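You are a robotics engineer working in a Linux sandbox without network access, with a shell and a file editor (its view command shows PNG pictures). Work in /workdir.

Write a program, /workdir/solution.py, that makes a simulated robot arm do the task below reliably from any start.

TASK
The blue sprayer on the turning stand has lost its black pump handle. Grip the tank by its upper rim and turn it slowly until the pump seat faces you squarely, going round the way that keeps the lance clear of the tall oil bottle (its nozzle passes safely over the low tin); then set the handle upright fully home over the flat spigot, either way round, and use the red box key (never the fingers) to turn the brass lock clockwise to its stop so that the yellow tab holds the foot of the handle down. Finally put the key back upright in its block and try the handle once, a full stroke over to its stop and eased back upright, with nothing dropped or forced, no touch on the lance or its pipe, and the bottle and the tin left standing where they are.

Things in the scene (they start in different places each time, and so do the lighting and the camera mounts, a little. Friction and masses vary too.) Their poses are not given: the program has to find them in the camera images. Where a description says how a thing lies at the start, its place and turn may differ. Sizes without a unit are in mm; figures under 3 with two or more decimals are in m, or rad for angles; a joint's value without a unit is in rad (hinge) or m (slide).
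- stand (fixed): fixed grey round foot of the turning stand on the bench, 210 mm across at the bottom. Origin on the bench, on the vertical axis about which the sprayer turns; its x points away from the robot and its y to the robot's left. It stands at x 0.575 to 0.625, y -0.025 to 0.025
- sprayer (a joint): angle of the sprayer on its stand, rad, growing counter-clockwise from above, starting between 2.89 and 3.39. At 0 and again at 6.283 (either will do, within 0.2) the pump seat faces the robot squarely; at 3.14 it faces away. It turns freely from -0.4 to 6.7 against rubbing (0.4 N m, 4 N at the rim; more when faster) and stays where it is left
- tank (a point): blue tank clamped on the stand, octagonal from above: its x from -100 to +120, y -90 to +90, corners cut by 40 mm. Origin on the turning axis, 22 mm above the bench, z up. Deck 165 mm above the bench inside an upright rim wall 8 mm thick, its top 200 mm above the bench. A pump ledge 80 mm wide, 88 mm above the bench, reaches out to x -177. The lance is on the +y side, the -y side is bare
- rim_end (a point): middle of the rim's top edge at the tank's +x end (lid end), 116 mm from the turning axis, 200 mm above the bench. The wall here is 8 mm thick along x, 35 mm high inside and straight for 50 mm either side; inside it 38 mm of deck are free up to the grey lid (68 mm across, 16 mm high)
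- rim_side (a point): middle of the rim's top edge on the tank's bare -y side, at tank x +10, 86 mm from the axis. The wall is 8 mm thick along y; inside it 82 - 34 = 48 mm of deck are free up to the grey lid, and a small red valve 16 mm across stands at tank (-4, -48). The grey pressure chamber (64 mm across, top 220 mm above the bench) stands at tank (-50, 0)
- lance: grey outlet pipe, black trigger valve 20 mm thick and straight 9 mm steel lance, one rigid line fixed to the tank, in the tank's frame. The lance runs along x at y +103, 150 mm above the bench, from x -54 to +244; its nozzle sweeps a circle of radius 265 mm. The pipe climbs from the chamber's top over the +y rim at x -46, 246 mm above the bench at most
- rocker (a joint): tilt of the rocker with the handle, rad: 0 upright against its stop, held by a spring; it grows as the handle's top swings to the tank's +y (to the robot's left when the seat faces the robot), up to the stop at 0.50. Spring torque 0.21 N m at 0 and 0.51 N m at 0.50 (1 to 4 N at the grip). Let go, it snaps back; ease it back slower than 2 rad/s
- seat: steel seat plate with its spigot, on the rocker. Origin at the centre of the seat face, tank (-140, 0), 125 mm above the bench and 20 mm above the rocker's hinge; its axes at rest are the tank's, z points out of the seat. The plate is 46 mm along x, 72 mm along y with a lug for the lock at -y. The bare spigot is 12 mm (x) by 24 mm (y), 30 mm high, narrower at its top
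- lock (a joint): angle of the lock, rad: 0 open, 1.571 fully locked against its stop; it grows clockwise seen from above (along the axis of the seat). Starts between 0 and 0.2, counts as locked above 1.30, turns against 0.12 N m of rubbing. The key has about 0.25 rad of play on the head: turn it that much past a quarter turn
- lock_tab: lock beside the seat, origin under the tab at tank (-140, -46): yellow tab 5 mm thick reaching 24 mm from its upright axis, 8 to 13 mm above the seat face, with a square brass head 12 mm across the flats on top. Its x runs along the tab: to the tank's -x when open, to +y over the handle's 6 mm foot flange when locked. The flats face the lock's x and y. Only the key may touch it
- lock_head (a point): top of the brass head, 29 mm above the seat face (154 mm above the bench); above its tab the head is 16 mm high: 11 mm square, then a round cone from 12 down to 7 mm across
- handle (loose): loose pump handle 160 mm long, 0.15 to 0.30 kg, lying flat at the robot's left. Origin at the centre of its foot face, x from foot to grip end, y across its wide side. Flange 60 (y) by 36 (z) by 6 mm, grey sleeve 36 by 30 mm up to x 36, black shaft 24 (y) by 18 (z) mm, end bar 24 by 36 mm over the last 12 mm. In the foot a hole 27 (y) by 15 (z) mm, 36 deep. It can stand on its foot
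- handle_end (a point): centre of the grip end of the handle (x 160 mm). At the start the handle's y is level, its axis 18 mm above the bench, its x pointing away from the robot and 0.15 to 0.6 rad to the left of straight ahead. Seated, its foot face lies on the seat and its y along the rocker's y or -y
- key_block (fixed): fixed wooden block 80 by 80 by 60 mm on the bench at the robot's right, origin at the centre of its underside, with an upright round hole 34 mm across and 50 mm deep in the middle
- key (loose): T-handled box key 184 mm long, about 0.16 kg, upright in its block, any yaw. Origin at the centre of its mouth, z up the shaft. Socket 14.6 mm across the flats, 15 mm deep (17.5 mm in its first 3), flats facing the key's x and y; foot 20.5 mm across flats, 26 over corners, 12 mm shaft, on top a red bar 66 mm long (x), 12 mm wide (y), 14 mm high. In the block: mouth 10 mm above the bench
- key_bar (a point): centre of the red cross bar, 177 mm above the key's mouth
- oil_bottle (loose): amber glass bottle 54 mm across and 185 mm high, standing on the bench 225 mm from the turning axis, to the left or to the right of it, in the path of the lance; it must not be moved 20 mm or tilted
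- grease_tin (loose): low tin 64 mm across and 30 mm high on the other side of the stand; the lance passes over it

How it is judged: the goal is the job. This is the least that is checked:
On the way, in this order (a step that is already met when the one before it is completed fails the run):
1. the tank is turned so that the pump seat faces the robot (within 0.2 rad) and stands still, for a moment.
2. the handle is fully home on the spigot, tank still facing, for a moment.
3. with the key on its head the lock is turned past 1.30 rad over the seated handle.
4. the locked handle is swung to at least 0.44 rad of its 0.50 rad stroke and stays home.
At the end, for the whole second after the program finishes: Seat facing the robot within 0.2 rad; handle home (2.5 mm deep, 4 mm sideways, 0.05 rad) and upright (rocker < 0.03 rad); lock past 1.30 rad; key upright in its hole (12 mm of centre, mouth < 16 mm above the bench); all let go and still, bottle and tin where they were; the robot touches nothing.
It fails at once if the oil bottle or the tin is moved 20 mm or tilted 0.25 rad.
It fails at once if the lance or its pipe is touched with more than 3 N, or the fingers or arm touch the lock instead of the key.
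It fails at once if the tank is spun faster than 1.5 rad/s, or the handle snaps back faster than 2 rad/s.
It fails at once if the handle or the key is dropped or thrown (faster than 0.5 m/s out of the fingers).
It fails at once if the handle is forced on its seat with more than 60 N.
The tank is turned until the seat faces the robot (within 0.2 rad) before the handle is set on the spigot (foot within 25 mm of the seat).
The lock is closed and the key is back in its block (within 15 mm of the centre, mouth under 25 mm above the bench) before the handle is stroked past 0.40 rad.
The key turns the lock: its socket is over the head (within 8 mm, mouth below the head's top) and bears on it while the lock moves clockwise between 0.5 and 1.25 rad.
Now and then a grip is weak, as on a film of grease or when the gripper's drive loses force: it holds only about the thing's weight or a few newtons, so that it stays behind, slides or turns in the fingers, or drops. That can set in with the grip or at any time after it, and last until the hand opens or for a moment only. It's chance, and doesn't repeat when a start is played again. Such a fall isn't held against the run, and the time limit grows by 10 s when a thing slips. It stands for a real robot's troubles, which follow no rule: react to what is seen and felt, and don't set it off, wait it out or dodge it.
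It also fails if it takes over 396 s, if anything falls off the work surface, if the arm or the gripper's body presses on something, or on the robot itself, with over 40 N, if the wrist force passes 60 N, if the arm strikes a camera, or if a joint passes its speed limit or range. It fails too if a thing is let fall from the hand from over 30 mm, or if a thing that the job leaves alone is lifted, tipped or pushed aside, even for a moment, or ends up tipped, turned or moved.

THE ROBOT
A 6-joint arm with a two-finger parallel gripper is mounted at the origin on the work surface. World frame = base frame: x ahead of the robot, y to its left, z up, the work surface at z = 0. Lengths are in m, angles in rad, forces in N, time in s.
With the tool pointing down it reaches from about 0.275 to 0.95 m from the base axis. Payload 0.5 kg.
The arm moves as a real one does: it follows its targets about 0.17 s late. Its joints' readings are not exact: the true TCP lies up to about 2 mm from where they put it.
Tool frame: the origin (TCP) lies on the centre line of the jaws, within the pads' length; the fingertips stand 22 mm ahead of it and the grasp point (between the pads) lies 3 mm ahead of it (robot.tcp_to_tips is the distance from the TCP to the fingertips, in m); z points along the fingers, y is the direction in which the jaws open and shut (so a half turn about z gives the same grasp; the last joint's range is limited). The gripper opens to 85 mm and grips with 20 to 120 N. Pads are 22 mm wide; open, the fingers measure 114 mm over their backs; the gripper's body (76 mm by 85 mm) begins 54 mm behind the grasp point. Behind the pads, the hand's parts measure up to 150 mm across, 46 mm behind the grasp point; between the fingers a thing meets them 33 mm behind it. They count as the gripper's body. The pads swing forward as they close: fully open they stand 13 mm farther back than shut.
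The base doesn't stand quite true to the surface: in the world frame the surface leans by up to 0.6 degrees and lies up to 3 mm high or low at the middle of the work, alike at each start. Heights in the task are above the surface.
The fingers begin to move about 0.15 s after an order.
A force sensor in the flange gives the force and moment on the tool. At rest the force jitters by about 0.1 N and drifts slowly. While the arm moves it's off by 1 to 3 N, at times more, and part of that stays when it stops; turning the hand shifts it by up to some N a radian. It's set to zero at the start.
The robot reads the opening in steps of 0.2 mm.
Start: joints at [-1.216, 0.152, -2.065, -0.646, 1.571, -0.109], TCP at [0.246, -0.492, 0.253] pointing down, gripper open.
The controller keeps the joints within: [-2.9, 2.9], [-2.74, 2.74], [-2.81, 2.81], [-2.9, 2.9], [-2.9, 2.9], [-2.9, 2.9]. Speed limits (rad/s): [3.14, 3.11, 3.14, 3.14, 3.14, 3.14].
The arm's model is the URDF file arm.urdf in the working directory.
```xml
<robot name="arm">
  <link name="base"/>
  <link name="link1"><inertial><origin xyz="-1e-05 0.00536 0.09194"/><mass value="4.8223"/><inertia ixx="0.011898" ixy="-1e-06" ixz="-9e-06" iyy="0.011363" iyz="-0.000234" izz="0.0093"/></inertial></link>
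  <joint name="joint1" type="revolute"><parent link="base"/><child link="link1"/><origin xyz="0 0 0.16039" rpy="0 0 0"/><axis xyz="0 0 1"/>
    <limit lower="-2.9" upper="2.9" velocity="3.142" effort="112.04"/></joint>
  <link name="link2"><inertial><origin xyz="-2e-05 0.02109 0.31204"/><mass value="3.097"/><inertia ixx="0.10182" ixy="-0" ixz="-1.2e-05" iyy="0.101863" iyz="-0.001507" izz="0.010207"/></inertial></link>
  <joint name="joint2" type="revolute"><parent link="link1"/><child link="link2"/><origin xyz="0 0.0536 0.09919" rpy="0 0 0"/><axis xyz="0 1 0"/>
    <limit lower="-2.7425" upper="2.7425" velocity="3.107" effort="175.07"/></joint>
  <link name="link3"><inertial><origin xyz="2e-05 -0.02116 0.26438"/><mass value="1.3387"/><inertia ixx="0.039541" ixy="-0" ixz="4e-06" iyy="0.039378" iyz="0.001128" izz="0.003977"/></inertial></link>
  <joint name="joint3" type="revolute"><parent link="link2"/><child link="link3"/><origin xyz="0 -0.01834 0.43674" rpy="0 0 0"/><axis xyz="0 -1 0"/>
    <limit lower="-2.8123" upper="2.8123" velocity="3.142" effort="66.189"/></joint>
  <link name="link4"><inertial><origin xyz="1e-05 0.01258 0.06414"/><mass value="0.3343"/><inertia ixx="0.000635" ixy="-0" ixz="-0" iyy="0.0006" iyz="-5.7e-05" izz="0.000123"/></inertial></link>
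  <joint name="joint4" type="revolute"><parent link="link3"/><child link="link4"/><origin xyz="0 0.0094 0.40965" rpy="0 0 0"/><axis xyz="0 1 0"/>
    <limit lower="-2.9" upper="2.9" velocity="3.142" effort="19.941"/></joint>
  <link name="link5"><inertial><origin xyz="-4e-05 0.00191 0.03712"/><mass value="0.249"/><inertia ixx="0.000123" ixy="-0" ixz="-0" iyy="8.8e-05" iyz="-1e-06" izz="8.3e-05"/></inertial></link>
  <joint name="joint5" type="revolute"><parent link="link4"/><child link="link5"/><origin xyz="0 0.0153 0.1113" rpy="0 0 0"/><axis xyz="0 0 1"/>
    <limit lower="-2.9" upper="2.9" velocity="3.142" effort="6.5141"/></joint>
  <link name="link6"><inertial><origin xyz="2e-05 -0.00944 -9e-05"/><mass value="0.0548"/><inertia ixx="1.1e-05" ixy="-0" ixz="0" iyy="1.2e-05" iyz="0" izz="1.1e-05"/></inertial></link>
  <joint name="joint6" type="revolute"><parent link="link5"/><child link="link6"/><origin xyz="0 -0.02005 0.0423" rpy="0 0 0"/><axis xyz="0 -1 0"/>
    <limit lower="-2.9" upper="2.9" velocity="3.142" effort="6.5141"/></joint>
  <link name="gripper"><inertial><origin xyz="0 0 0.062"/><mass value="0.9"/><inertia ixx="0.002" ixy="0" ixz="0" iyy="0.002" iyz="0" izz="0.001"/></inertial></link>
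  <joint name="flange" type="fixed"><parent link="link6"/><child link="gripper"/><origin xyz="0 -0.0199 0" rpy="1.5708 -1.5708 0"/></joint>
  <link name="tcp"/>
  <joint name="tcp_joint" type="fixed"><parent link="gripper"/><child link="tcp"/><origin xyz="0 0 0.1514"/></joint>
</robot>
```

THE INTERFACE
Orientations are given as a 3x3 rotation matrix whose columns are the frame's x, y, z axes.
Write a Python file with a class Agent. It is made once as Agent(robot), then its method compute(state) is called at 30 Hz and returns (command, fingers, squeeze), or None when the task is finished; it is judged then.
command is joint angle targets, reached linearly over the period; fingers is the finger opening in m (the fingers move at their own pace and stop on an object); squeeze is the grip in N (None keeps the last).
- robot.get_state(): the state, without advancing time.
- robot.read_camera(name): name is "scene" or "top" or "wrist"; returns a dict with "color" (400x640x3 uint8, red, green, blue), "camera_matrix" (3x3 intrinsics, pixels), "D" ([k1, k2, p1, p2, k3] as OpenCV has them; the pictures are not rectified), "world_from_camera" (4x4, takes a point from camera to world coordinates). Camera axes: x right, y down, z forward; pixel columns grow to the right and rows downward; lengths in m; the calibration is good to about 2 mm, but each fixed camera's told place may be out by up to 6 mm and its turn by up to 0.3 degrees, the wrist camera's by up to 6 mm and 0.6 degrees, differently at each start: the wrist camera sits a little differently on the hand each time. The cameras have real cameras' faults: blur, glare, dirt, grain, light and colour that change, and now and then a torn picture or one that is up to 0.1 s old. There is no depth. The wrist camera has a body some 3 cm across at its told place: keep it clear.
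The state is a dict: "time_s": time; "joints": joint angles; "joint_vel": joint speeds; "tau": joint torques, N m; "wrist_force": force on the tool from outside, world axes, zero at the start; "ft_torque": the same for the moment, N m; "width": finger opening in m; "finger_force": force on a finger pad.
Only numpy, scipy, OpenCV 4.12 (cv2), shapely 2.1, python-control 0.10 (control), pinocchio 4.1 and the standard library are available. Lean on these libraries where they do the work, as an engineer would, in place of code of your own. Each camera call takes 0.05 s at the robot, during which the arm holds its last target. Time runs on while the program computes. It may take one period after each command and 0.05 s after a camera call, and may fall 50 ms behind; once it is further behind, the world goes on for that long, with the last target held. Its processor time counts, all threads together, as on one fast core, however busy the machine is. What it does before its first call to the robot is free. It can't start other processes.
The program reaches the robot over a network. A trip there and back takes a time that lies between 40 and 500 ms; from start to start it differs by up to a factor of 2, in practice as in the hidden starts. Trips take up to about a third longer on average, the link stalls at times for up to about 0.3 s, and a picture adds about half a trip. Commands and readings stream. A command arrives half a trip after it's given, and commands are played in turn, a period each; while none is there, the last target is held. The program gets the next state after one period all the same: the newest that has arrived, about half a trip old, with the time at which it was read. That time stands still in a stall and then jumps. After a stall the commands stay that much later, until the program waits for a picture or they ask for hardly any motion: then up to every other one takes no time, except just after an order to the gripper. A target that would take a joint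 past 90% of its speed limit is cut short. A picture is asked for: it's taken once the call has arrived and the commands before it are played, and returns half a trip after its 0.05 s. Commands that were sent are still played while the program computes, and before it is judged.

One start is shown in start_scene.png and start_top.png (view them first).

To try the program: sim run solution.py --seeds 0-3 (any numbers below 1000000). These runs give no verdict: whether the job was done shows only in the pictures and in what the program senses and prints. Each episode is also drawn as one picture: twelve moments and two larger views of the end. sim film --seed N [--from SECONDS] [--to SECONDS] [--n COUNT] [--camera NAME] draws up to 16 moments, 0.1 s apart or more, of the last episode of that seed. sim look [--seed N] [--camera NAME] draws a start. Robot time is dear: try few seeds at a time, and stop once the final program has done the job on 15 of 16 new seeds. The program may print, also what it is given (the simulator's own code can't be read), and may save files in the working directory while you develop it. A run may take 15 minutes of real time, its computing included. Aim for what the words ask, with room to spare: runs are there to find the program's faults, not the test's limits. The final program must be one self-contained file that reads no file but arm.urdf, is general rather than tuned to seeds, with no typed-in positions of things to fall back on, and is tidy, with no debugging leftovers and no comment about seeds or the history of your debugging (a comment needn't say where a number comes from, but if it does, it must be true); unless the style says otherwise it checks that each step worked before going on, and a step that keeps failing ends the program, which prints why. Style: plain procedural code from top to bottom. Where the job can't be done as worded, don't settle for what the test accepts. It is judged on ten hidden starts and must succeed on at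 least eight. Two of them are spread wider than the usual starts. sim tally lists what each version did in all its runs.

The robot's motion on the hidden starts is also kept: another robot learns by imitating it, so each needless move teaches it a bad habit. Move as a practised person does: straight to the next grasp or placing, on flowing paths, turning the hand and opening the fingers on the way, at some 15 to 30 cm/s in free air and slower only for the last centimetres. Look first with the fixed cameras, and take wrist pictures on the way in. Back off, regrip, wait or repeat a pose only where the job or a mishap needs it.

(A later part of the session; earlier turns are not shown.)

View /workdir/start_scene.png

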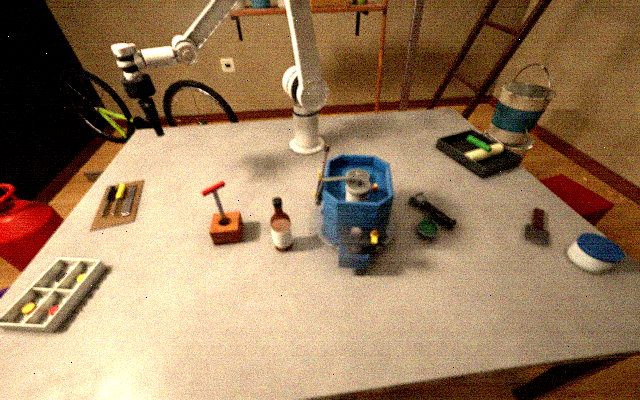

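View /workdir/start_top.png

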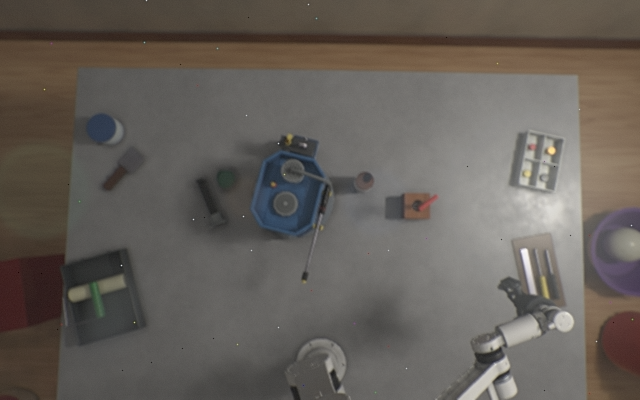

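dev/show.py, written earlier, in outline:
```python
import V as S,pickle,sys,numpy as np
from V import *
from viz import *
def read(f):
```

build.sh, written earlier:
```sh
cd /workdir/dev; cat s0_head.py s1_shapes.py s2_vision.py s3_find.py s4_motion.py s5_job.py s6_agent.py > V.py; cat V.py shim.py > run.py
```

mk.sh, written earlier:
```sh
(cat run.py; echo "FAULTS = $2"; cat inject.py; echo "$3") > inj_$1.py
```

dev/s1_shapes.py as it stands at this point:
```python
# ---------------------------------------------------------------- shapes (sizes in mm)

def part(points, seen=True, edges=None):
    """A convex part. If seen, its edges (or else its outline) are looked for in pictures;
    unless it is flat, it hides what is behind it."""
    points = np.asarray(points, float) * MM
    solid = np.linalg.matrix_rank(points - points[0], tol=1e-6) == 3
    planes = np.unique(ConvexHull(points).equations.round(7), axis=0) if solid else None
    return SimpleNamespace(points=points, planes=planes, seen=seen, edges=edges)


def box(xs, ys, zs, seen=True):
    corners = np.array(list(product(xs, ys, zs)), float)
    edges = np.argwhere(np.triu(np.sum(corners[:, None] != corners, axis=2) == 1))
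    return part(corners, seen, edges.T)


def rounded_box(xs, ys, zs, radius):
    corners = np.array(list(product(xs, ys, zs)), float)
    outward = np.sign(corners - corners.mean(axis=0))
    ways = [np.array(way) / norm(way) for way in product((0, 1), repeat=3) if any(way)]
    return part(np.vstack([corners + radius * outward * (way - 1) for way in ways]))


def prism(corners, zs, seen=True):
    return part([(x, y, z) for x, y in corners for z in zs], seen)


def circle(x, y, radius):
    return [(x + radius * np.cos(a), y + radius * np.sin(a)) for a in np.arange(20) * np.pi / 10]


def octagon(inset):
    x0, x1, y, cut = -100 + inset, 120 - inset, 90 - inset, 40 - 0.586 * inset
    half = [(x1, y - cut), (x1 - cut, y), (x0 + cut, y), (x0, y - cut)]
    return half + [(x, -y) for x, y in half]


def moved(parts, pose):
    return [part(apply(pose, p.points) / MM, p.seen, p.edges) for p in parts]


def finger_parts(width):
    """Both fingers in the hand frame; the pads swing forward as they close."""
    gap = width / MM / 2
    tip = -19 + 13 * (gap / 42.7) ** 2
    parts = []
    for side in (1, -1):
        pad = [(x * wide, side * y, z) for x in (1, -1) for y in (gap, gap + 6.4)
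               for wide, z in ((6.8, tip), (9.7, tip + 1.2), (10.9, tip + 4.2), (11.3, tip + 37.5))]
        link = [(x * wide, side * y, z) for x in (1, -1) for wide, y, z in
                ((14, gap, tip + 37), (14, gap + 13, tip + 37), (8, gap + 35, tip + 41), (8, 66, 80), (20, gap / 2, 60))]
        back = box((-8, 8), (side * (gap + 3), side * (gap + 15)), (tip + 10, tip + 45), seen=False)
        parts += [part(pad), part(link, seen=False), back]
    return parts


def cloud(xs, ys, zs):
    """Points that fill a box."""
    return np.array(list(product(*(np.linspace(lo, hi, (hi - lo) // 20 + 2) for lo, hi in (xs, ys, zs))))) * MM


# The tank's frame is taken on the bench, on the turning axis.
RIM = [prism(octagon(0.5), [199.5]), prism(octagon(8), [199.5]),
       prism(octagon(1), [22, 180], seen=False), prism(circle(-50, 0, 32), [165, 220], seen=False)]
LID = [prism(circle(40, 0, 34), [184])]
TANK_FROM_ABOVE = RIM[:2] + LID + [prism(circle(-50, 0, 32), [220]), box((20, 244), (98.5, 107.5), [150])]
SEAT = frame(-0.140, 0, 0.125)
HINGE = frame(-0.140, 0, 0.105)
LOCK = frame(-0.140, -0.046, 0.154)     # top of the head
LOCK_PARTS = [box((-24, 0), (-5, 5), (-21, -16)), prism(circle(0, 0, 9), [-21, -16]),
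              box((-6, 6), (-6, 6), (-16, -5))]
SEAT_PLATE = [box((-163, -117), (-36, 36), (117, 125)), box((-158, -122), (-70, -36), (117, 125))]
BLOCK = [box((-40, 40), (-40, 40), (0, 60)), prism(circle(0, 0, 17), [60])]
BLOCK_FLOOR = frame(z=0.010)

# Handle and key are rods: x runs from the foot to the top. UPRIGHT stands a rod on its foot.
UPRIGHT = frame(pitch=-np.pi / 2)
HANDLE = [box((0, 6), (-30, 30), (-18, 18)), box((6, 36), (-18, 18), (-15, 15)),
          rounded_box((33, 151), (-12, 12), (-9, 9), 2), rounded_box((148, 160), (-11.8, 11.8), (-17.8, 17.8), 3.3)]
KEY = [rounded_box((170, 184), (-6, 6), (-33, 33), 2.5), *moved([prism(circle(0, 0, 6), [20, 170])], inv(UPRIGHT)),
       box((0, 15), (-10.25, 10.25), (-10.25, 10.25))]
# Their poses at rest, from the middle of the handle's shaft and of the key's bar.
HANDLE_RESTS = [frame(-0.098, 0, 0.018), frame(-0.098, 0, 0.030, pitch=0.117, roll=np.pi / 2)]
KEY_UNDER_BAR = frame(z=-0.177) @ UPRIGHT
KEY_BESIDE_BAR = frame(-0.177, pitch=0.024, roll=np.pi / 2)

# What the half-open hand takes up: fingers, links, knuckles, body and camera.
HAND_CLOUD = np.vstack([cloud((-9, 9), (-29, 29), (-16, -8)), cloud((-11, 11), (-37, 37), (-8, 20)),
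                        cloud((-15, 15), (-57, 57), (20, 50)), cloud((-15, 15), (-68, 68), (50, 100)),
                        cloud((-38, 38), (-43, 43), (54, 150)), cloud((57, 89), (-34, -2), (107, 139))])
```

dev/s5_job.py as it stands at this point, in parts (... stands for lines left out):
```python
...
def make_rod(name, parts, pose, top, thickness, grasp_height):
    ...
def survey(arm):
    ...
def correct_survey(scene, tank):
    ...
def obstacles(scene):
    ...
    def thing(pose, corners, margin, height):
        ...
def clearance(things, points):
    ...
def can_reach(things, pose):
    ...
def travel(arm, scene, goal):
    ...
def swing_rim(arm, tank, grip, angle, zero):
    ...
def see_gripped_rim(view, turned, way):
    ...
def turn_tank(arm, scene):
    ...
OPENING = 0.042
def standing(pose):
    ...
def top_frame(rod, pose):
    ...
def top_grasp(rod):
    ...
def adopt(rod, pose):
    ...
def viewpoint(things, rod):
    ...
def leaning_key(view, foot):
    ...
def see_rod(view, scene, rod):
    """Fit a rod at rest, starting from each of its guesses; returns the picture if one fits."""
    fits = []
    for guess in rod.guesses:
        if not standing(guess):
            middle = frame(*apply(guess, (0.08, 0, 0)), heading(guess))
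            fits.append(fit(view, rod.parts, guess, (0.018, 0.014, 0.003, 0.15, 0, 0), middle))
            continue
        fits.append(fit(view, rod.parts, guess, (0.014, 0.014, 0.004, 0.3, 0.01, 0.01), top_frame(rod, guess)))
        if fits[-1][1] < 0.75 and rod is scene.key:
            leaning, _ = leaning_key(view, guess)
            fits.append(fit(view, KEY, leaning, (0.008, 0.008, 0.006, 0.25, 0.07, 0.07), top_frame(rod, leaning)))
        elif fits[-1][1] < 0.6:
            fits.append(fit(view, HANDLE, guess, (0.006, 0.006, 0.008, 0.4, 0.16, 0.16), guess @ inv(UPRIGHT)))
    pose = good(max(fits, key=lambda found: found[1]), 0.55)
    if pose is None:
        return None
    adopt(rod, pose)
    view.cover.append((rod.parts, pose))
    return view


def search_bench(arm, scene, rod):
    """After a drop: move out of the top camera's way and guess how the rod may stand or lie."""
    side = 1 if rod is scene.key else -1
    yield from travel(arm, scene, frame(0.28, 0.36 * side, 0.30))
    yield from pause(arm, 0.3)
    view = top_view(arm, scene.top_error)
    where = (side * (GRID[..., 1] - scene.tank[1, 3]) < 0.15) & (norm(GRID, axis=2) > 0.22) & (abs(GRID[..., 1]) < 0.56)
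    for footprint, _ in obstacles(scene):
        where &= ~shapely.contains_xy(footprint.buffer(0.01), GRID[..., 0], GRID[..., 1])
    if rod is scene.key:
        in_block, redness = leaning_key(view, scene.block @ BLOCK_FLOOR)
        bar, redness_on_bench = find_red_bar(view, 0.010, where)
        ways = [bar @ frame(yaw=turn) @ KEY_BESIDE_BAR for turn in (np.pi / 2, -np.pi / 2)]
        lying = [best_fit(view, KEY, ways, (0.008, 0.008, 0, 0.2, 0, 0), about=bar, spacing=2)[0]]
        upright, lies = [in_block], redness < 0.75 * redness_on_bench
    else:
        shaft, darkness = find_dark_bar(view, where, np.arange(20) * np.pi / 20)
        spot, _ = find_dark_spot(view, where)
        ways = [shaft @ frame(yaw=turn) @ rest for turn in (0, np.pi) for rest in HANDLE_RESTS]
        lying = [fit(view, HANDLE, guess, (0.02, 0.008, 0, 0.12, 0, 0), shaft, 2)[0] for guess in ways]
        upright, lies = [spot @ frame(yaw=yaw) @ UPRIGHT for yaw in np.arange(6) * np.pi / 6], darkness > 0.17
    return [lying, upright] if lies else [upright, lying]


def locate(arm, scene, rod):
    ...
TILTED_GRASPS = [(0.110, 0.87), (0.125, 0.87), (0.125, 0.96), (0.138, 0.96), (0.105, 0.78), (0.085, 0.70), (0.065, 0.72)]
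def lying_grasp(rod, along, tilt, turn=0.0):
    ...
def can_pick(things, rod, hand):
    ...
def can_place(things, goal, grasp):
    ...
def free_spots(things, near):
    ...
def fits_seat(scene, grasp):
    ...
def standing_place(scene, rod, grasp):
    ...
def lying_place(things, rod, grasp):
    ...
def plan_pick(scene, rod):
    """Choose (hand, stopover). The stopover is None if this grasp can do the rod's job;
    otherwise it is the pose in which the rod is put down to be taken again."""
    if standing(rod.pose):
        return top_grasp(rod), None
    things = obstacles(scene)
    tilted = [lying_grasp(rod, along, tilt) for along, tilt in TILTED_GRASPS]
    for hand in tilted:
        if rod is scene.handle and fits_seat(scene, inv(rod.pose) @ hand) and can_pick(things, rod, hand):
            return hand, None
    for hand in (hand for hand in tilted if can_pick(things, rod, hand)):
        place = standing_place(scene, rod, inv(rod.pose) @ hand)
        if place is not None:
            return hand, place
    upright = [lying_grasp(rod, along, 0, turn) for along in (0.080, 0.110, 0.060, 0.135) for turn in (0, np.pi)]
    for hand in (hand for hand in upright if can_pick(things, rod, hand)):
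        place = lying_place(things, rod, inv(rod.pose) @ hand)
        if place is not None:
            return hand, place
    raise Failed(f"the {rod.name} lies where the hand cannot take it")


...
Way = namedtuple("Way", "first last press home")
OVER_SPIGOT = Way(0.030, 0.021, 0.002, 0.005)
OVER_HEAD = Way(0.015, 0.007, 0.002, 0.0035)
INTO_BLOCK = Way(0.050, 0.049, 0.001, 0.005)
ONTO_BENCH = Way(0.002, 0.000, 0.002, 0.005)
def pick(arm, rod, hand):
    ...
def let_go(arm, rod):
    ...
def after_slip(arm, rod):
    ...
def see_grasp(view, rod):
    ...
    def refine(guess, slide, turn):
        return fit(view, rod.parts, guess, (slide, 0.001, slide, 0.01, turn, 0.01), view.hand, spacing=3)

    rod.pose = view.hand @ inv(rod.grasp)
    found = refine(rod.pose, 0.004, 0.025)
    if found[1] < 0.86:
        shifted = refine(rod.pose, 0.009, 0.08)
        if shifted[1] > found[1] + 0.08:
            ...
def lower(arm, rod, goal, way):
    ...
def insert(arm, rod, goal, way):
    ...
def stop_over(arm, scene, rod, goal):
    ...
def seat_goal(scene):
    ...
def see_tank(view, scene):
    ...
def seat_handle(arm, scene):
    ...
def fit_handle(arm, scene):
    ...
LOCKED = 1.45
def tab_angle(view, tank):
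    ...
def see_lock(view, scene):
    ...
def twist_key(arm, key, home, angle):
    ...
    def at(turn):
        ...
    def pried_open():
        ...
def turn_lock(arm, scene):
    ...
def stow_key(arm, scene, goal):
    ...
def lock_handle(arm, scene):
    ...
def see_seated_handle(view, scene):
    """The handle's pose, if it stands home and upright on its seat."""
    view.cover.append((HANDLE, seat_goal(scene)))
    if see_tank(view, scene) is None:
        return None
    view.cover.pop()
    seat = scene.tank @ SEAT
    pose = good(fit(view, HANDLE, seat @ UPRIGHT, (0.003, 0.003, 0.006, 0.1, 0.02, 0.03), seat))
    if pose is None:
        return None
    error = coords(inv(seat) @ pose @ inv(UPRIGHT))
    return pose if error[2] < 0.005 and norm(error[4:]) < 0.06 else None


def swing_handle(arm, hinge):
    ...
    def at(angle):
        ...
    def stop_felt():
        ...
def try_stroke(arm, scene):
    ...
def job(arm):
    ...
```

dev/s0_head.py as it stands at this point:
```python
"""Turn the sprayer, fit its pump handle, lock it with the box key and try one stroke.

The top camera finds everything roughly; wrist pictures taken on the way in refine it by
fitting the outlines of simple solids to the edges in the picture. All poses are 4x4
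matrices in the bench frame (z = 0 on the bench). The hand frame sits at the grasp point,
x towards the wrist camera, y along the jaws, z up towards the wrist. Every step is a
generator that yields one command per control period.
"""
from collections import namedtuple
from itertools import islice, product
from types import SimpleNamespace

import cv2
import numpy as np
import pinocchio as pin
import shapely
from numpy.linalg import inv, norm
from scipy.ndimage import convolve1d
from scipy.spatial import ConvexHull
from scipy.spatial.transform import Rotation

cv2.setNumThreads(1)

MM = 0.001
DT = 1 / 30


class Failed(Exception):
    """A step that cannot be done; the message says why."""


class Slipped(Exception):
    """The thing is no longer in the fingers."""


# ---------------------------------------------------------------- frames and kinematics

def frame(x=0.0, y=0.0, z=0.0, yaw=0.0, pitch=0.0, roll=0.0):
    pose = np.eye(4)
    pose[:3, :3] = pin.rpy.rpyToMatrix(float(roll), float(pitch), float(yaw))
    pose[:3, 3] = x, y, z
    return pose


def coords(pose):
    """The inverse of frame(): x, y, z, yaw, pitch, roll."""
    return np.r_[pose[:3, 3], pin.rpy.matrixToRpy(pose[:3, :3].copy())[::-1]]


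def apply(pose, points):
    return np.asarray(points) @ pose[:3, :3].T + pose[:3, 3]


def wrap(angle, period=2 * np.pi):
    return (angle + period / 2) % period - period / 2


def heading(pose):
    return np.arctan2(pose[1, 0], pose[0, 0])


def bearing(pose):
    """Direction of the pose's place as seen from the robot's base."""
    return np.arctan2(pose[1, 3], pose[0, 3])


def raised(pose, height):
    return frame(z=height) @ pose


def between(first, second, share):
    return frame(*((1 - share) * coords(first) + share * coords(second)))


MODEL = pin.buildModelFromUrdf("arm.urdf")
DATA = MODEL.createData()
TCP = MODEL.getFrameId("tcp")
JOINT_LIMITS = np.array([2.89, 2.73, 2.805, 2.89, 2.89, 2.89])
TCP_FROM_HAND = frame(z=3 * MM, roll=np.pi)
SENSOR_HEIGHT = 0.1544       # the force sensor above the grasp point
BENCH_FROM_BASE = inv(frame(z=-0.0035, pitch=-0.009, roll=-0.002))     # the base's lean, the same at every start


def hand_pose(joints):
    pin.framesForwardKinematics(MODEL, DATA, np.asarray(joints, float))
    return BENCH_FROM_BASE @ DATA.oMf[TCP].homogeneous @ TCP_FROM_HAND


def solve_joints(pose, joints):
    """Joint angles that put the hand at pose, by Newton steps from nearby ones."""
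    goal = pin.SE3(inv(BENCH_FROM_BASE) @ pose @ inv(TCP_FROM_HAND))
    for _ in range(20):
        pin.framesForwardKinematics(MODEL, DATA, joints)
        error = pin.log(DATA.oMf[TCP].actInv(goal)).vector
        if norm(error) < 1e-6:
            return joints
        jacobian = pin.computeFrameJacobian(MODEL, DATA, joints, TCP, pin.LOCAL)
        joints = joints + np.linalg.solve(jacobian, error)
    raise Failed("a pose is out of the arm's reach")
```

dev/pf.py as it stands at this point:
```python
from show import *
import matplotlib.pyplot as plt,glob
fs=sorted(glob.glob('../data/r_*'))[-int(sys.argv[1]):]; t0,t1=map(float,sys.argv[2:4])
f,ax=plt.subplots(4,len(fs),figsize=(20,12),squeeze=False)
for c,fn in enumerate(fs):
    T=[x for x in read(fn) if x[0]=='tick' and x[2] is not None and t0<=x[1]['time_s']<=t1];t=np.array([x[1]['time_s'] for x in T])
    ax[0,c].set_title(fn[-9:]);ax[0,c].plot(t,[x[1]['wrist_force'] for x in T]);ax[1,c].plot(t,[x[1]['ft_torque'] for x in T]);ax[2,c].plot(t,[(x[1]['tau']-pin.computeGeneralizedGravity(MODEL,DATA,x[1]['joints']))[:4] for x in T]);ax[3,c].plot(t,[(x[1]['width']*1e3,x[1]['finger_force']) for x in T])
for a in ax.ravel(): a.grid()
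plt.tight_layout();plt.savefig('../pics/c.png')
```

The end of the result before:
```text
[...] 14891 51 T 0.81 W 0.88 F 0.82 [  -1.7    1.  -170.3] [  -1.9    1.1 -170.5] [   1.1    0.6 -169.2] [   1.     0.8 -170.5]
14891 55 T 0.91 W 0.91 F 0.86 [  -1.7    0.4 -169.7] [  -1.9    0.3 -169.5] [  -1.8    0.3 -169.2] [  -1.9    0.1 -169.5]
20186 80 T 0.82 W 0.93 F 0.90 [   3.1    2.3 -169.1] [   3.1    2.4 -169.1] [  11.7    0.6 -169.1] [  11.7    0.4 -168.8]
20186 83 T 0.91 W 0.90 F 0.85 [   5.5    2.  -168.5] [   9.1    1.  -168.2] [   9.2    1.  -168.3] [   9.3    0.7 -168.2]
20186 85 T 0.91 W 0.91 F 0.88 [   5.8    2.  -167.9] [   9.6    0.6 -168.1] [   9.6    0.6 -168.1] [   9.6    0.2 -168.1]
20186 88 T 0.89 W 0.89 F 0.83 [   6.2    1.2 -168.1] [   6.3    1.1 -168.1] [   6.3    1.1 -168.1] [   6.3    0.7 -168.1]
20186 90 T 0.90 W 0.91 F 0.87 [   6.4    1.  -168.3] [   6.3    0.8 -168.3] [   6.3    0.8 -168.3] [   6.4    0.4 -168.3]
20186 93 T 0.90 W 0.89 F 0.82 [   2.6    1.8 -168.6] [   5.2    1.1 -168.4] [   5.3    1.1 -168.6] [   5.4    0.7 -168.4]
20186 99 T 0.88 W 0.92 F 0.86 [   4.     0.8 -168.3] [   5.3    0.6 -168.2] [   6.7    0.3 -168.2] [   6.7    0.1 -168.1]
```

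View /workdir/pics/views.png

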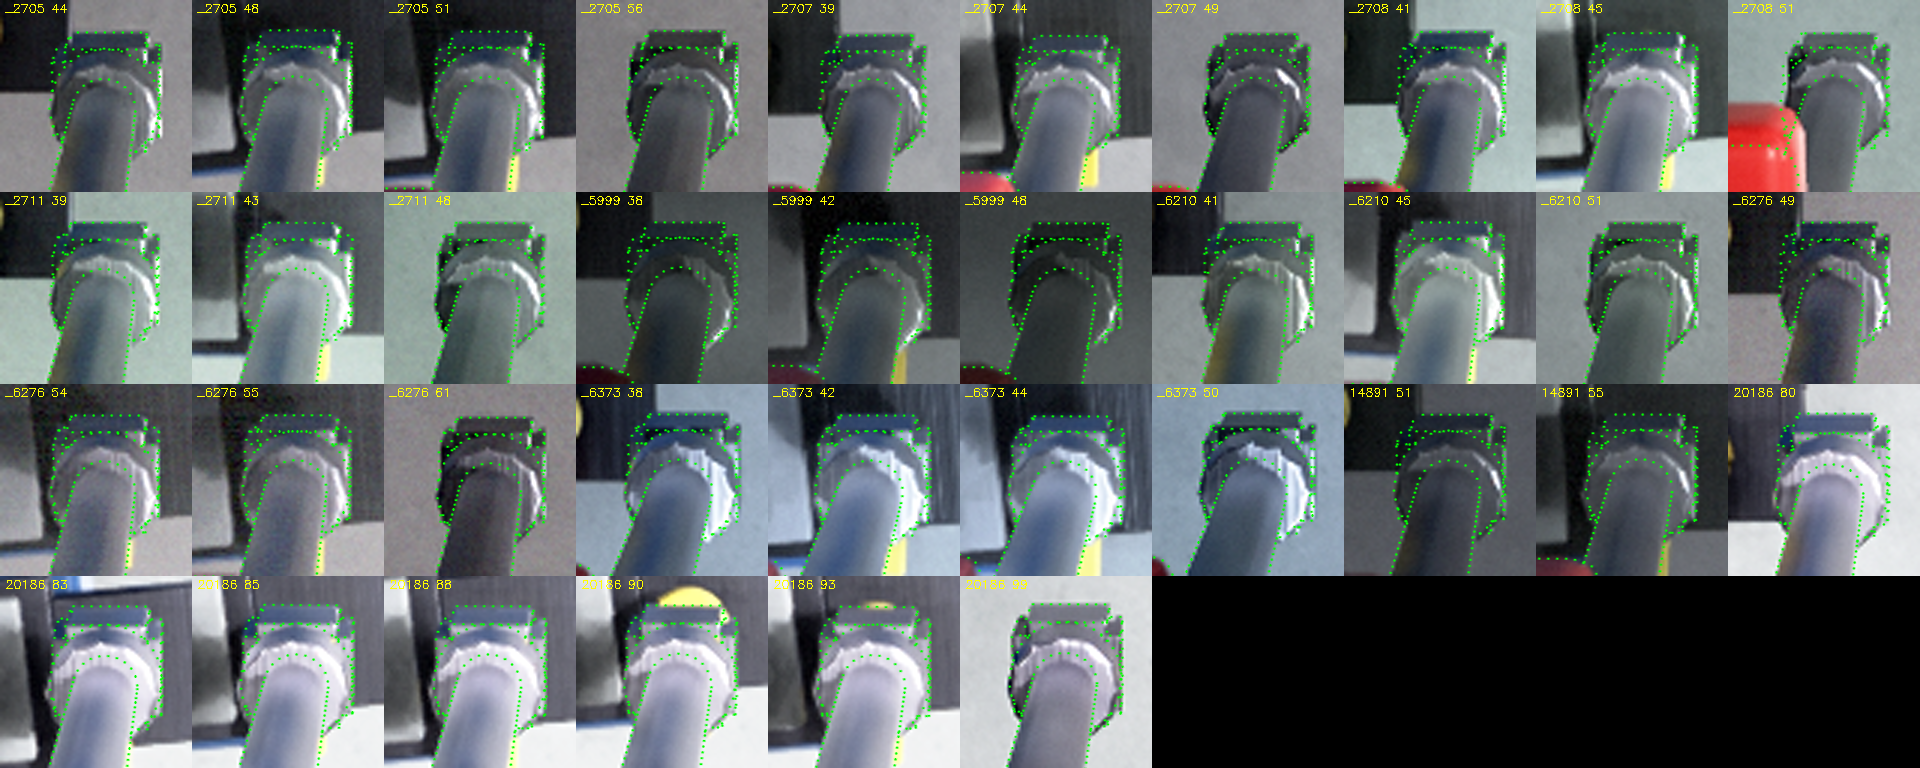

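```bash
cd /workdir/dev; python - <<'E'
def rep(a,b):
    global s
    assert s.count(a)==1,a
    s=s.replace(a,b)
s=open('s1_shapes.py').read()
old=s[s.index('# Handle and key are rods'):s.index('# Their poses at rest')]
rep(old,'''# Handle and key are rods: x runs from the foot to the bar on top, which is listed first.
# UPRIGHT stands a rod on its foot.
UPRIGHT = frame(pitch=-np.pi / 2)
HANDLE = [rounded_box((148, 160), (-11.8, 11.8), (-17.8, 17.8), 3.3), rounded_box((33, 151), (-12, 12), (-9, 9), 2),
          box((6, 36), (-18, 18), (-15, 15)), box((0, 6), (-30, 30), (-18, 18))]
KEY = [rounded_box((170, 184), (-6, 6), (-33, 33), 2.5),
       *moved([prism(circle(0, 0, 6), [23, 170]), prism(circle(0, 0, 10.8), [15, 23])], inv(UPRIGHT)),
       box((0, 15), (-7.7, 7.7), (-10.25, 10.25)), box((0, 15), (-10.25, 10.25), (-7.7, 7.7))]
''')
open('s1_shapes.py','w').write(s)
s=open('s5_job.py').read()
rep('found[1] + 0.08:','found[1] + 0.05:')
rep('''    if pose is None:
        return None
    adopt(rod, pose)
''','''    if pose is None or standing(pose) and fit(view, rod.parts[:1], pose, (0.001,) * 3 + (0, 0, 0))[1] < 0.6:
        return None
    adopt(rod, pose)
''')
rep('''    for footprint, _ in obstacles(scene):
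        where &= ~shapely.contains_xy(footprint.buffer(0.01), GRID[..., 0], GRID[..., 1])
''','''    *eye, eye_height = view.camera[:3, 3]
    for footprint, height in obstacles(scene):
        spread = eye_height / (eye_height - height)
        top = shapely.affinity.scale(footprint, spread, spread, origin=tuple(eye))
        where &= ~shapely.contains_xy(footprint.union(top).convex_hull.buffer(0.015), GRID[..., 0], GRID[..., 1])
''')
open('s5_job.py','w').write(s)
s=open('s0_head.py').read(); rep('import shapely\n','import shapely\nimport shapely.affinity\n'); open('s0_head.py','w').write(s)
E
sh build.sh; cat > t30.py <<'E'
from show import *
import time
np.set_printoptions(suppress=True,linewidth=200,precision=3)
def getscene(fn):
    L=read(fn); V_=[x for x in L if x[0]=='view']; x=[x for x in V_ if x[4][2,3]>.8][0]
    S.top_view=lambda a,c: make_view(x[3],x[4]); sc=survey(None); sc.tank=frame(*sc.tank[:3,3]); return L,V_,sc
def run(g):
    try:
        while True: next(g)
    except StopIteration as e: return e.value
if __name__=='__main__':
  def nothing(*a): return; yield
  S.travel=S.pause=nothing
  for fn,i,name in (('20181',18,'key'),('20185',6,'handle'),('20185',13,'handle'),('20186',11,'handle'),('20186',19,'key')):
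    L,V_,sc=getscene('../data/r_1799219402_%s.pkl'%fn); x=[x for x in V_ if x[1]==i][0]; sc.seated=name=='key'
    S.top_view=lambda a,c: make_view(x[3],x[4]); r=run(search_bench(None,sc,getattr(sc,name)))
    print(fn,i,[(g[0][:3,3],g[0][:3,0]) for g in r])
  for fn,i in (('20186',None),('20181',None)):
    L,V_,sc=getscene('../data/r_1799219402_%s.pkl'%fn)
    for y in L:
        if y[0]=='fit' and y[9] is not None and len(y[2])in(3,4) and y[7][0][2,0]>.7 and y[7][1]>.5 and y[4][0] in(.014,.006) and y[4][3]>.1:
            x=[x for x in V_ if x[1]==y[1]][0]; v=make_view(x[3],x[4],y[8]); print(fn,'%.0f'%x[2],len(y[2]),round(y[7][1],2),round(fit(v,(KEY if len(y[2])==3 else HANDLE)[:1],y[7][0],(.001,)*3+(0,0,0))[1],2))
E
python t30.py
cat > t31.py <<'E'
from t30 import *
import matplotlib.pyplot as plt
from multiprocessing import Pool
def one(a):
    sc,name,pose=a; rod=getattr(sc,name); rod.pose=pose; sc.seated=name=='key'; t=time.time()
    try:
        h,st=plan_pick(sc,rod); r='g' if st is None or standing(st) else 'b'
    except Failed: r='r'
    return r,time.time()-t
f,ax=plt.subplots(2,2,figsize=(18,14)); rng=np.random.default_rng(0)
for c,fn in enumerate(('20181','20186')):
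    L,V_,sc=getscene('../data/r_1799219402_%s.pkl'%fn)
    for r,name in enumerate(('key','handle')):
        sc.seated=name=='key'; th=obstacles(sc); A=[]
        while len(A)<70:
            y=rng.uniform(-.4,.05) if name=='key' else rng.uniform(0,.4)
            p=frame(rng.uniform(.3,.52),y+(sc.tank[1,3] if abs(y)<.15 else 0),0,rng.uniform(-np.pi,np.pi))
            p=p@frame(.09,0,.006)@KEY_BESIDE_BAR if name=='key' else p@frame(.02)@HANDLE_RESTS[0]
            if clearance(th,apply(p,[(x,0,0) for x in (0,.05,.1,.16)]))>.01: A.append((sc,name,p))
        with Pool(4) as P_: R=P_.map(one,A)
        print(fn,name,{k:sum(x[0]==k for x in R) for k in 'gbr'},max(x[1] for x in R))
        for fp,h in th: ax[r,c].plot(*fp.exterior.xy,'k')
        for a,(k,_) in zip(A,R):
            e=apply(a[2],[(0,0,0),(.17,0,0)]); ax[r,c].plot(e[:,0],e[:,1],k,lw=2 if k=='r' else .6); ax[r,c].plot(*e[1,:2],k+'o',ms=4)
        ax[r,c].set_aspect(1)
plt.tight_layout(); plt.savefig('../pics/c.png',dpi=80)
E
OMP_NUM_THREADS=1 python t31.py
```

View /workdir/pics/c.png

```text
20181 18 [(array([ 0.364, -0.164,  0.01 ]), array([-0.151,  0.988, -0.024])), (array([ 0.442, -0.356,  0.01 ]), array([-0.074,  0.254,  0.964]))]
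20185 6 [(array([0.366, 0.323, 0.018]), array([0.999, 0.047, 0.   ])), (array([0.501, 0.304, 0.   ]), array([0., 0., 1.]))]
20185 13 [(array([0.366, 0.324, 0.018]), array([0.999, 0.05 , 0.   ])), (array([0.501, 0.304, 0.   ]), array([0., 0., 1.]))]
20186 11 [(array([ 0.479, -0.143,  0.018]), array([-0.02,  1.  ,  0.  ])), (array([0.42 , 0.118, 0.   ]), array([0., 0., 1.]))]
20186 19 [(array([ 0.428, -0.387,  0.01 ]), array([0.024, 0.071, 0.997])), (array([ 0.589, -0.515,  0.01 ]), array([-0.959,  0.281, -0.024]))]
20186 29 4 0.61 0.59
20186 47 4 0.87 0.89
20186 47 4 0.71 0.84
20186 47 4 0.57 0.38
20186 47 4 0.57 0.43
20186 47 4 0.84 0.84
20186 61 3 0.86 1.0
20186 74 3 0.8 0.93
20186 108 3 0.84 0.97
20181 40 4 0.72 0.93
20181 55 3 0.9 1.0
20181 key {'g': 23, 'b': 36, 'r': 11} 0.5142734050750732
20181 handle {'g': 44, 'b': 19, 'r': 7} 0.4058713912963867
20186 key {'g': 13, 'b': 46, 'r': 11} 0.27562856674194336
20186 handle {'g': 54, 'b': 16, 'r': 0} 0.3475773334503174
```

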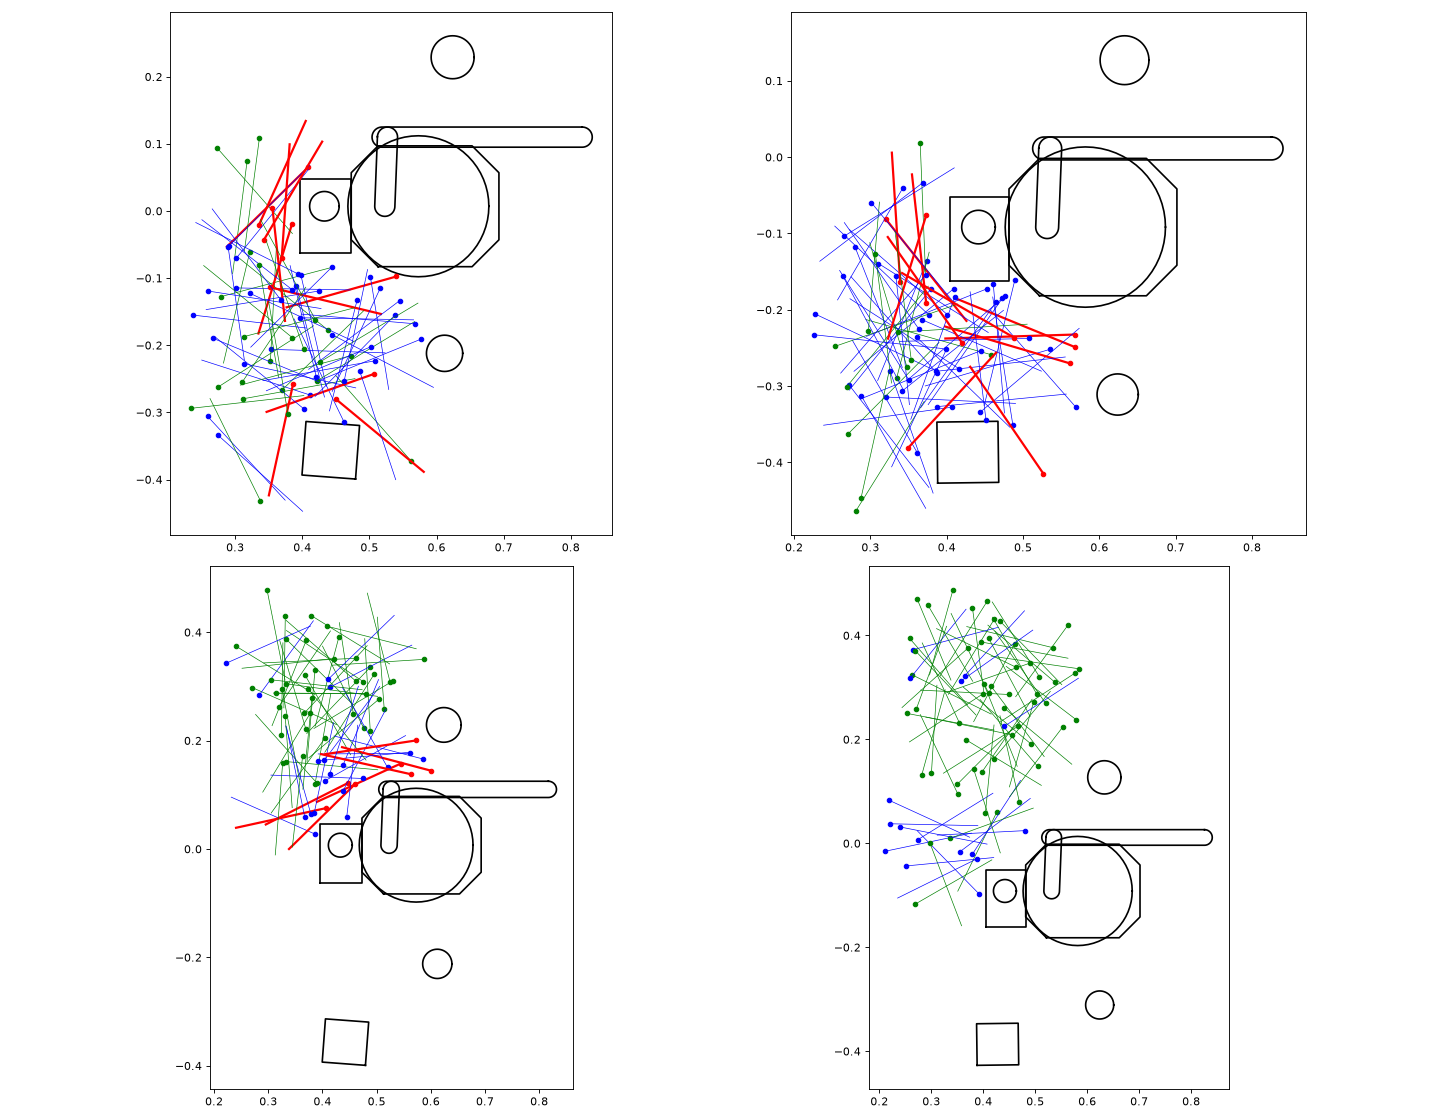

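```bash
cd /workdir/dev; python - <<'E'
def rep(a,b):
    global s
    assert s.count(a)==1,a
    s=s.replace(a,b)
s=open('s5_job.py').read()
rep('''    if pose is None or standing(pose) and fit(view, rod.parts[:1], pose, (0.001,) * 3 + (0, 0, 0))[1] < 0.6:
        return None
''','''    if pose is None:
        return None
    if standing(pose) and good(fit(view, rod.parts[:1], pose, (0.001, 0.001, 0.001, 0, 0, 0)), 0.7) is None:
        return None
''')
rep('''        where &= ~shapely.contains_xy(footprint.union(top).convex_hull.buffer(0.015), GRID[..., 0], GRID[..., 1])
''','''        taken = footprint.union(top).convex_hull.buffer(0.01 if rod is scene.key else 0.035)
        where &= ~shapely.contains_xy(taken, GRID[..., 0], GRID[..., 1])
''')
rep('''    upright = [lying_grasp(rod, along, 0, turn) for along in (0.080, 0.110, 0.060, 0.135) for turn in (0, np.pi)]
    for hand in (hand for hand in upright if can_pick(things, rod, hand)):
''','''    places = (0.080, 0.110, 0.060, 0.135, 0.038 if rod is scene.key else 0.052)
    steep = [lying_grasp(rod, along, tilt, turn) for tilt, along, turn in product((0, 0.45, -0.45), places, (0, np.pi))]
    for hand in (hand for hand in steep if can_pick(things, rod, hand)):
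''')
open('s5_job.py','w').write(s)
E
sh build.sh; python t30.py | head -5;  OMP_NUM_THREADS=1 python t31.py
sh mk.sh a "{('handle',1):('pick',1.2,0.25,.008),('key',1):('twisted',0,1.4,.006)}"
sh mk.sh b "{('key',1):('pick',1.6,0.25,.006)}"
sh mk.sh c "{('key',1):('pick',1.3,0.25,.008)}"
cd ..; (sim run dev/inj_a.py --seeds 20 > /tmp/a.txt 2>&1 &  sim run dev/inj_b.py --seeds 22 > /tmp/b.txt 2>&1 & sim run dev/inj_c.py --seeds 21 > /tmp/c.txt 2>&1; wait); cat /tmp/[abc].txt
```

```text
20181 18 [(array([ 0.364, -0.164,  0.01 ]), array([-0.151,  0.988, -0.024])), (array([ 0.442, -0.356,  0.01 ]), array([-0.074,  0.254,  0.964]))]
20185 6 [(array([0.366, 0.323, 0.018]), array([0.999, 0.047, 0.   ])), (array([0.501, 0.304, 0.   ]), array([0., 0., 1.]))]
20185 13 [(array([0.366, 0.324, 0.018]), array([0.999, 0.05 , 0.   ])), (array([0.501, 0.304, 0.   ]), array([0., 0., 1.]))]
20186 11 [(array([0.431, 0.08 , 0.018]), array([-0.255,  0.967,  0.   ])), (array([0.42 , 0.118, 0.   ]), array([0., 0., 1.]))]
20186 19 [(array([ 0.428, -0.387,  0.01 ]), array([0.024, 0.071, 0.997])), (array([ 0.254, -0.401,  0.01 ]), array([ 0.952, -0.306, -0.024]))]
20181 key {'g': 23, 'b': 42, 'r': 5} 0.843238353729248
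20181 handle {'g': 44, 'b': 22, 'r': 4} 0.5627079010009766
20186 key {'g': 13, 'b': 49, 'r': 8} 0.44597816467285156
20186 handle {'g': 54, 'b': 16, 'r': 0} 0.36409640312194824
seed 20: ran (91.41 s, 3.0 s of it while the program computed)
  peaks (forces smoothed over 0.04 s; joint_speed as a share of its limit): {'wrist_N': 16.23, 'joint_speed': 0.58}
  printed:
    LOG /workdir/data/r_1799219888_26112.pkl
     14.1 turned [0.58 0.03 0.  ] 0.8
     18.2 see handle True 0.84 [0.32 0.37 0.02] [0.91 0.41 0.  ]
     18.2 plan handle q 0.84 [0.32 0.37 0.02] [0.11 0.87] None
     21.2 picked handle 1 23.9
     22.4 INJECT {'trigger': 'pick', 'delay': 1.2, 'hold': 0.25, 'gap': 0.032, 'tick': 36} [0.42 0.35 0.18]
    The handle slipped out of the fingers.
     27.1 search 4 [0.37 0.33 0.02] [1.   0.01 0.  ]
     32.0 see handle True 0.48 [0.37 0.33 0.02] [1.   0.03 0.  ]
     32.0 plan handle q 0.48 [0.37 0.33 0.02] [0.11 0.87] None
     35.2 picked handle 2 23.9
     43.4 lower handle -0.64 [-1.3 -0.3  7.2]
     46.5 see key True 0.97 [ 0.35 -0.3   0.01] [ 0. -0.  1.]
     46.5 plan key q 0.94 [ 0.35 -0.3   0.01] [0.17 1.57] None
     49.1 picked key 1 11.8
     51.6 lock 0.02 0.77 tank 0.
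     56.0 lower key 0.57 [-1.5  0.4  8.3]
    The key slipped out of the fingers.
     63.2 see key True 1. [ 0.44 -0.01  0.14] [-0.07  0.19  0.98]
     63.2 plan key q 1. [ 0.44 -0.01  0.14] [0.17 1.57] None
     66.1 picked key 2 11.8
     68.5 lock 1.6 0.77 tank 0.
     76.2 lower key -0.28 [-1.4  1.   8.9]
     77.8 see key True 0.98 [ 0.35 -0.3   0.01] [ 0.   -0.01  1.  ]
     87.7 stroke True
    Done: the handle is fitted, locked and tried.
seed 20 drawn, picture: /workdir/pics/film_53_20.png
1 run
seed 22: stopped at 60.43 s: the force at the wrist passed 60 N (60.43 s, 2.92 s of it while the program computed)
  peaks (forces smoothed over 0.04 s; joint_speed as a share of its limit): {'wrist_N': 60.05, 'joint_speed': 0.49}
  printed:
    LOG /workdir/data/r_1799219888_26118.pkl
     15.3 turned [0.58 0.01 0.02] 0.7
     19.4 see handle True 0.83 [0.4  0.39 0.02] [0.99 0.15 0.  ]
     19.4 plan handle q 0.83 [0.4  0.39 0.02] [0.11 0.87] None
     23.1 picked handle 1 23.9
     32.2 lower handle 3.39 [-16.3   0.3  29.1]
     35.4 see key True 1. [ 0.45 -0.35  0.01] [-0. -0.  1.]
     35.4 plan key q 0.95 [ 0.45 -0.35  0.01] [0.17 1.57] None
     38.6 picked key 1 11.8
     40.1 INJECT {'trigger': 'pick', 'delay': 1.6, 'hold': 0.25, 'gap': 0.018000000000000002, 'tick': 48} [ 0.42 -0.16  0.33]
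     40.1 INJECT {'trigger': 'pick', 'delay': 1.6, 'hold': 0.25, 'gap': 0.018000000000000002, 'tick': 49} [ 0.42 -0.16  0.33]
     41.1 grasp key [ 0. -0.  0.  0. -0. -0.] 0.62
     41.1 lock 0.04 0.83 tank 0.02
    The key slipped out of the fingers.
     44.1 see key False 0.49 [ 0.44 -0.04  0.14] [ 0. -0.  1.]
     45.1 see key False 0.4 [ 0.44 -0.04  0.14] [ 0. -0.  1.]
     46.2 see key False 0.46 [ 0.44 -0.04  0.14] [ 0. -0.  1.]
     49.9 search 1 [ 0.39 -0.26  0.01] [-0.15  0.99 -0.02]
     54.1 see key True 0.83 [ 0.4  -0.26  0.01] [-0.19  0.98 -0.02]
     54.1 plan key q 0.83 [ 0.4  -0.26  0.01] [ 0.08 -0.  ] [ 0.28 -0.35  0.01]
     57.9 picked key 2 11.4
seed 22 drawn, picture: /workdir/pics/film_55_22.png
1 run
seed 21: ran (119.47 s, 3.26 s of it while the program computed)
  peaks (forces smoothed over 0.04 s; joint_speed as a share of its limit): {'wrist_N': 19.06, 'joint_speed': 0.79}
  printed:
    LOG /workdir/data/r_1799219888_26117.pkl
     14.8 turned [0.62 0.02 0.02] 0.86
     18.1 see handle True 0.86 [0.49 0.28 0.02] [0.97 0.25 0.  ]
     18.1 plan handle q 0.86 [0.49 0.28 0.02] [ 0.08 -0.  ] [0.5  0.27 0.02]
     21.4 picked handle 1 24.1
     24.1 grasp handle [-1.1  0.8 -6.   7.4 10.4  4.5] 0.78
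     24.7 lower handle -6.1 [-2.7 -0.5 10.4]
     26.7 see handle True 0.84 [0.5  0.27 0.02] [0.87 0.48 0.  ]
     26.7 plan handle q 0.84 [0.5  0.27 0.02] [0.11 0.87] None
     29.9 picked handle 2 23.5
     38.4 lower handle -0.29 [-0.8  0.1  9.6]
     42.0 see key True 0.8 [ 0.43 -0.47  0.01] [-0.01 -0.    1.  ]
     42.0 plan key q 0.91 [ 0.43 -0.47  0.01] [0.17 1.57] None
     45.0 picked key 1 12.
     46.3 INJECT {'trigger': 'pick', 'delay': 1.3, 'hold': 0.25, 'gap': 0.02, 'tick': 39} [ 0.44 -0.35  0.29]
     46.3 INJECT {'trigger': 'pick', 'delay': 1.3, 'hold': 0.25, 'gap': 0.02, 'tick': 40} [ 0.44 -0.34  0.29]
    The key slipped out of the fingers.
     50.7 search 1 [ 0.46 -0.3   0.01] [ 0.02  1.   -0.02]
     54.8 see key True 0.87 [ 0.45 -0.3   0.01] [ 0.05  1.   -0.02]
     54.8 plan key q 0.87 [ 0.45 -0.3   0.01] [ 0.08 -0.  ] [ 0.46 -0.28  0.01]
     58.0 picked key 2 11.8
     62.5 lower key -0.04 [-8.1  5.5 16.4]
     64.5 see key True 0.77 [ 0.46 -0.28  0.01] [ 0.85 -0.52 -0.02]
     64.5 plan key q 0.77 [ 0.46 -0.28  0.01] [0.11 0.  ] [ 0.43 -0.47  0.01]
     67.7 picked key 3 11.4
     71.0 grasp key [-4.1 -3.5 -1.4 10.5 -6.1 13. ] 0.89
     76.3 grasp key [-6.5 -6.2 -0.7  9.5 -5.3 -2.3] 0.89
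     76.9 lower key 0.21 [-1.1  1.   7. ]
     80.0 see key True 0.93 [ 0.43 -0.47  0.01] [ 0. -0.  1.]
     80.0 plan key q 0.93 [ 0.43 -0.47  0.01] [0.17 1.57] None
     82.7 picked key 4 11.8
     85.8 lock 0.07 0.8 tank 0.02
     90.4 lower key -0.14 [-0.8  0.5  8.2]
     95.4 lock 1.6 0.85 tank 0.01
    103.6 lower key -1.46 [-0.54 -0.74 -0.54]
    105.2 see key True 0.98 [ 0.43 -0.47  0.01] [ 0. -0.  1.]
    115.7 stroke True
    Done: the handle is fitted, locked and tried.
seed 21 drawn, picture: /workdir/pics/film_54_21.png
1 run
```

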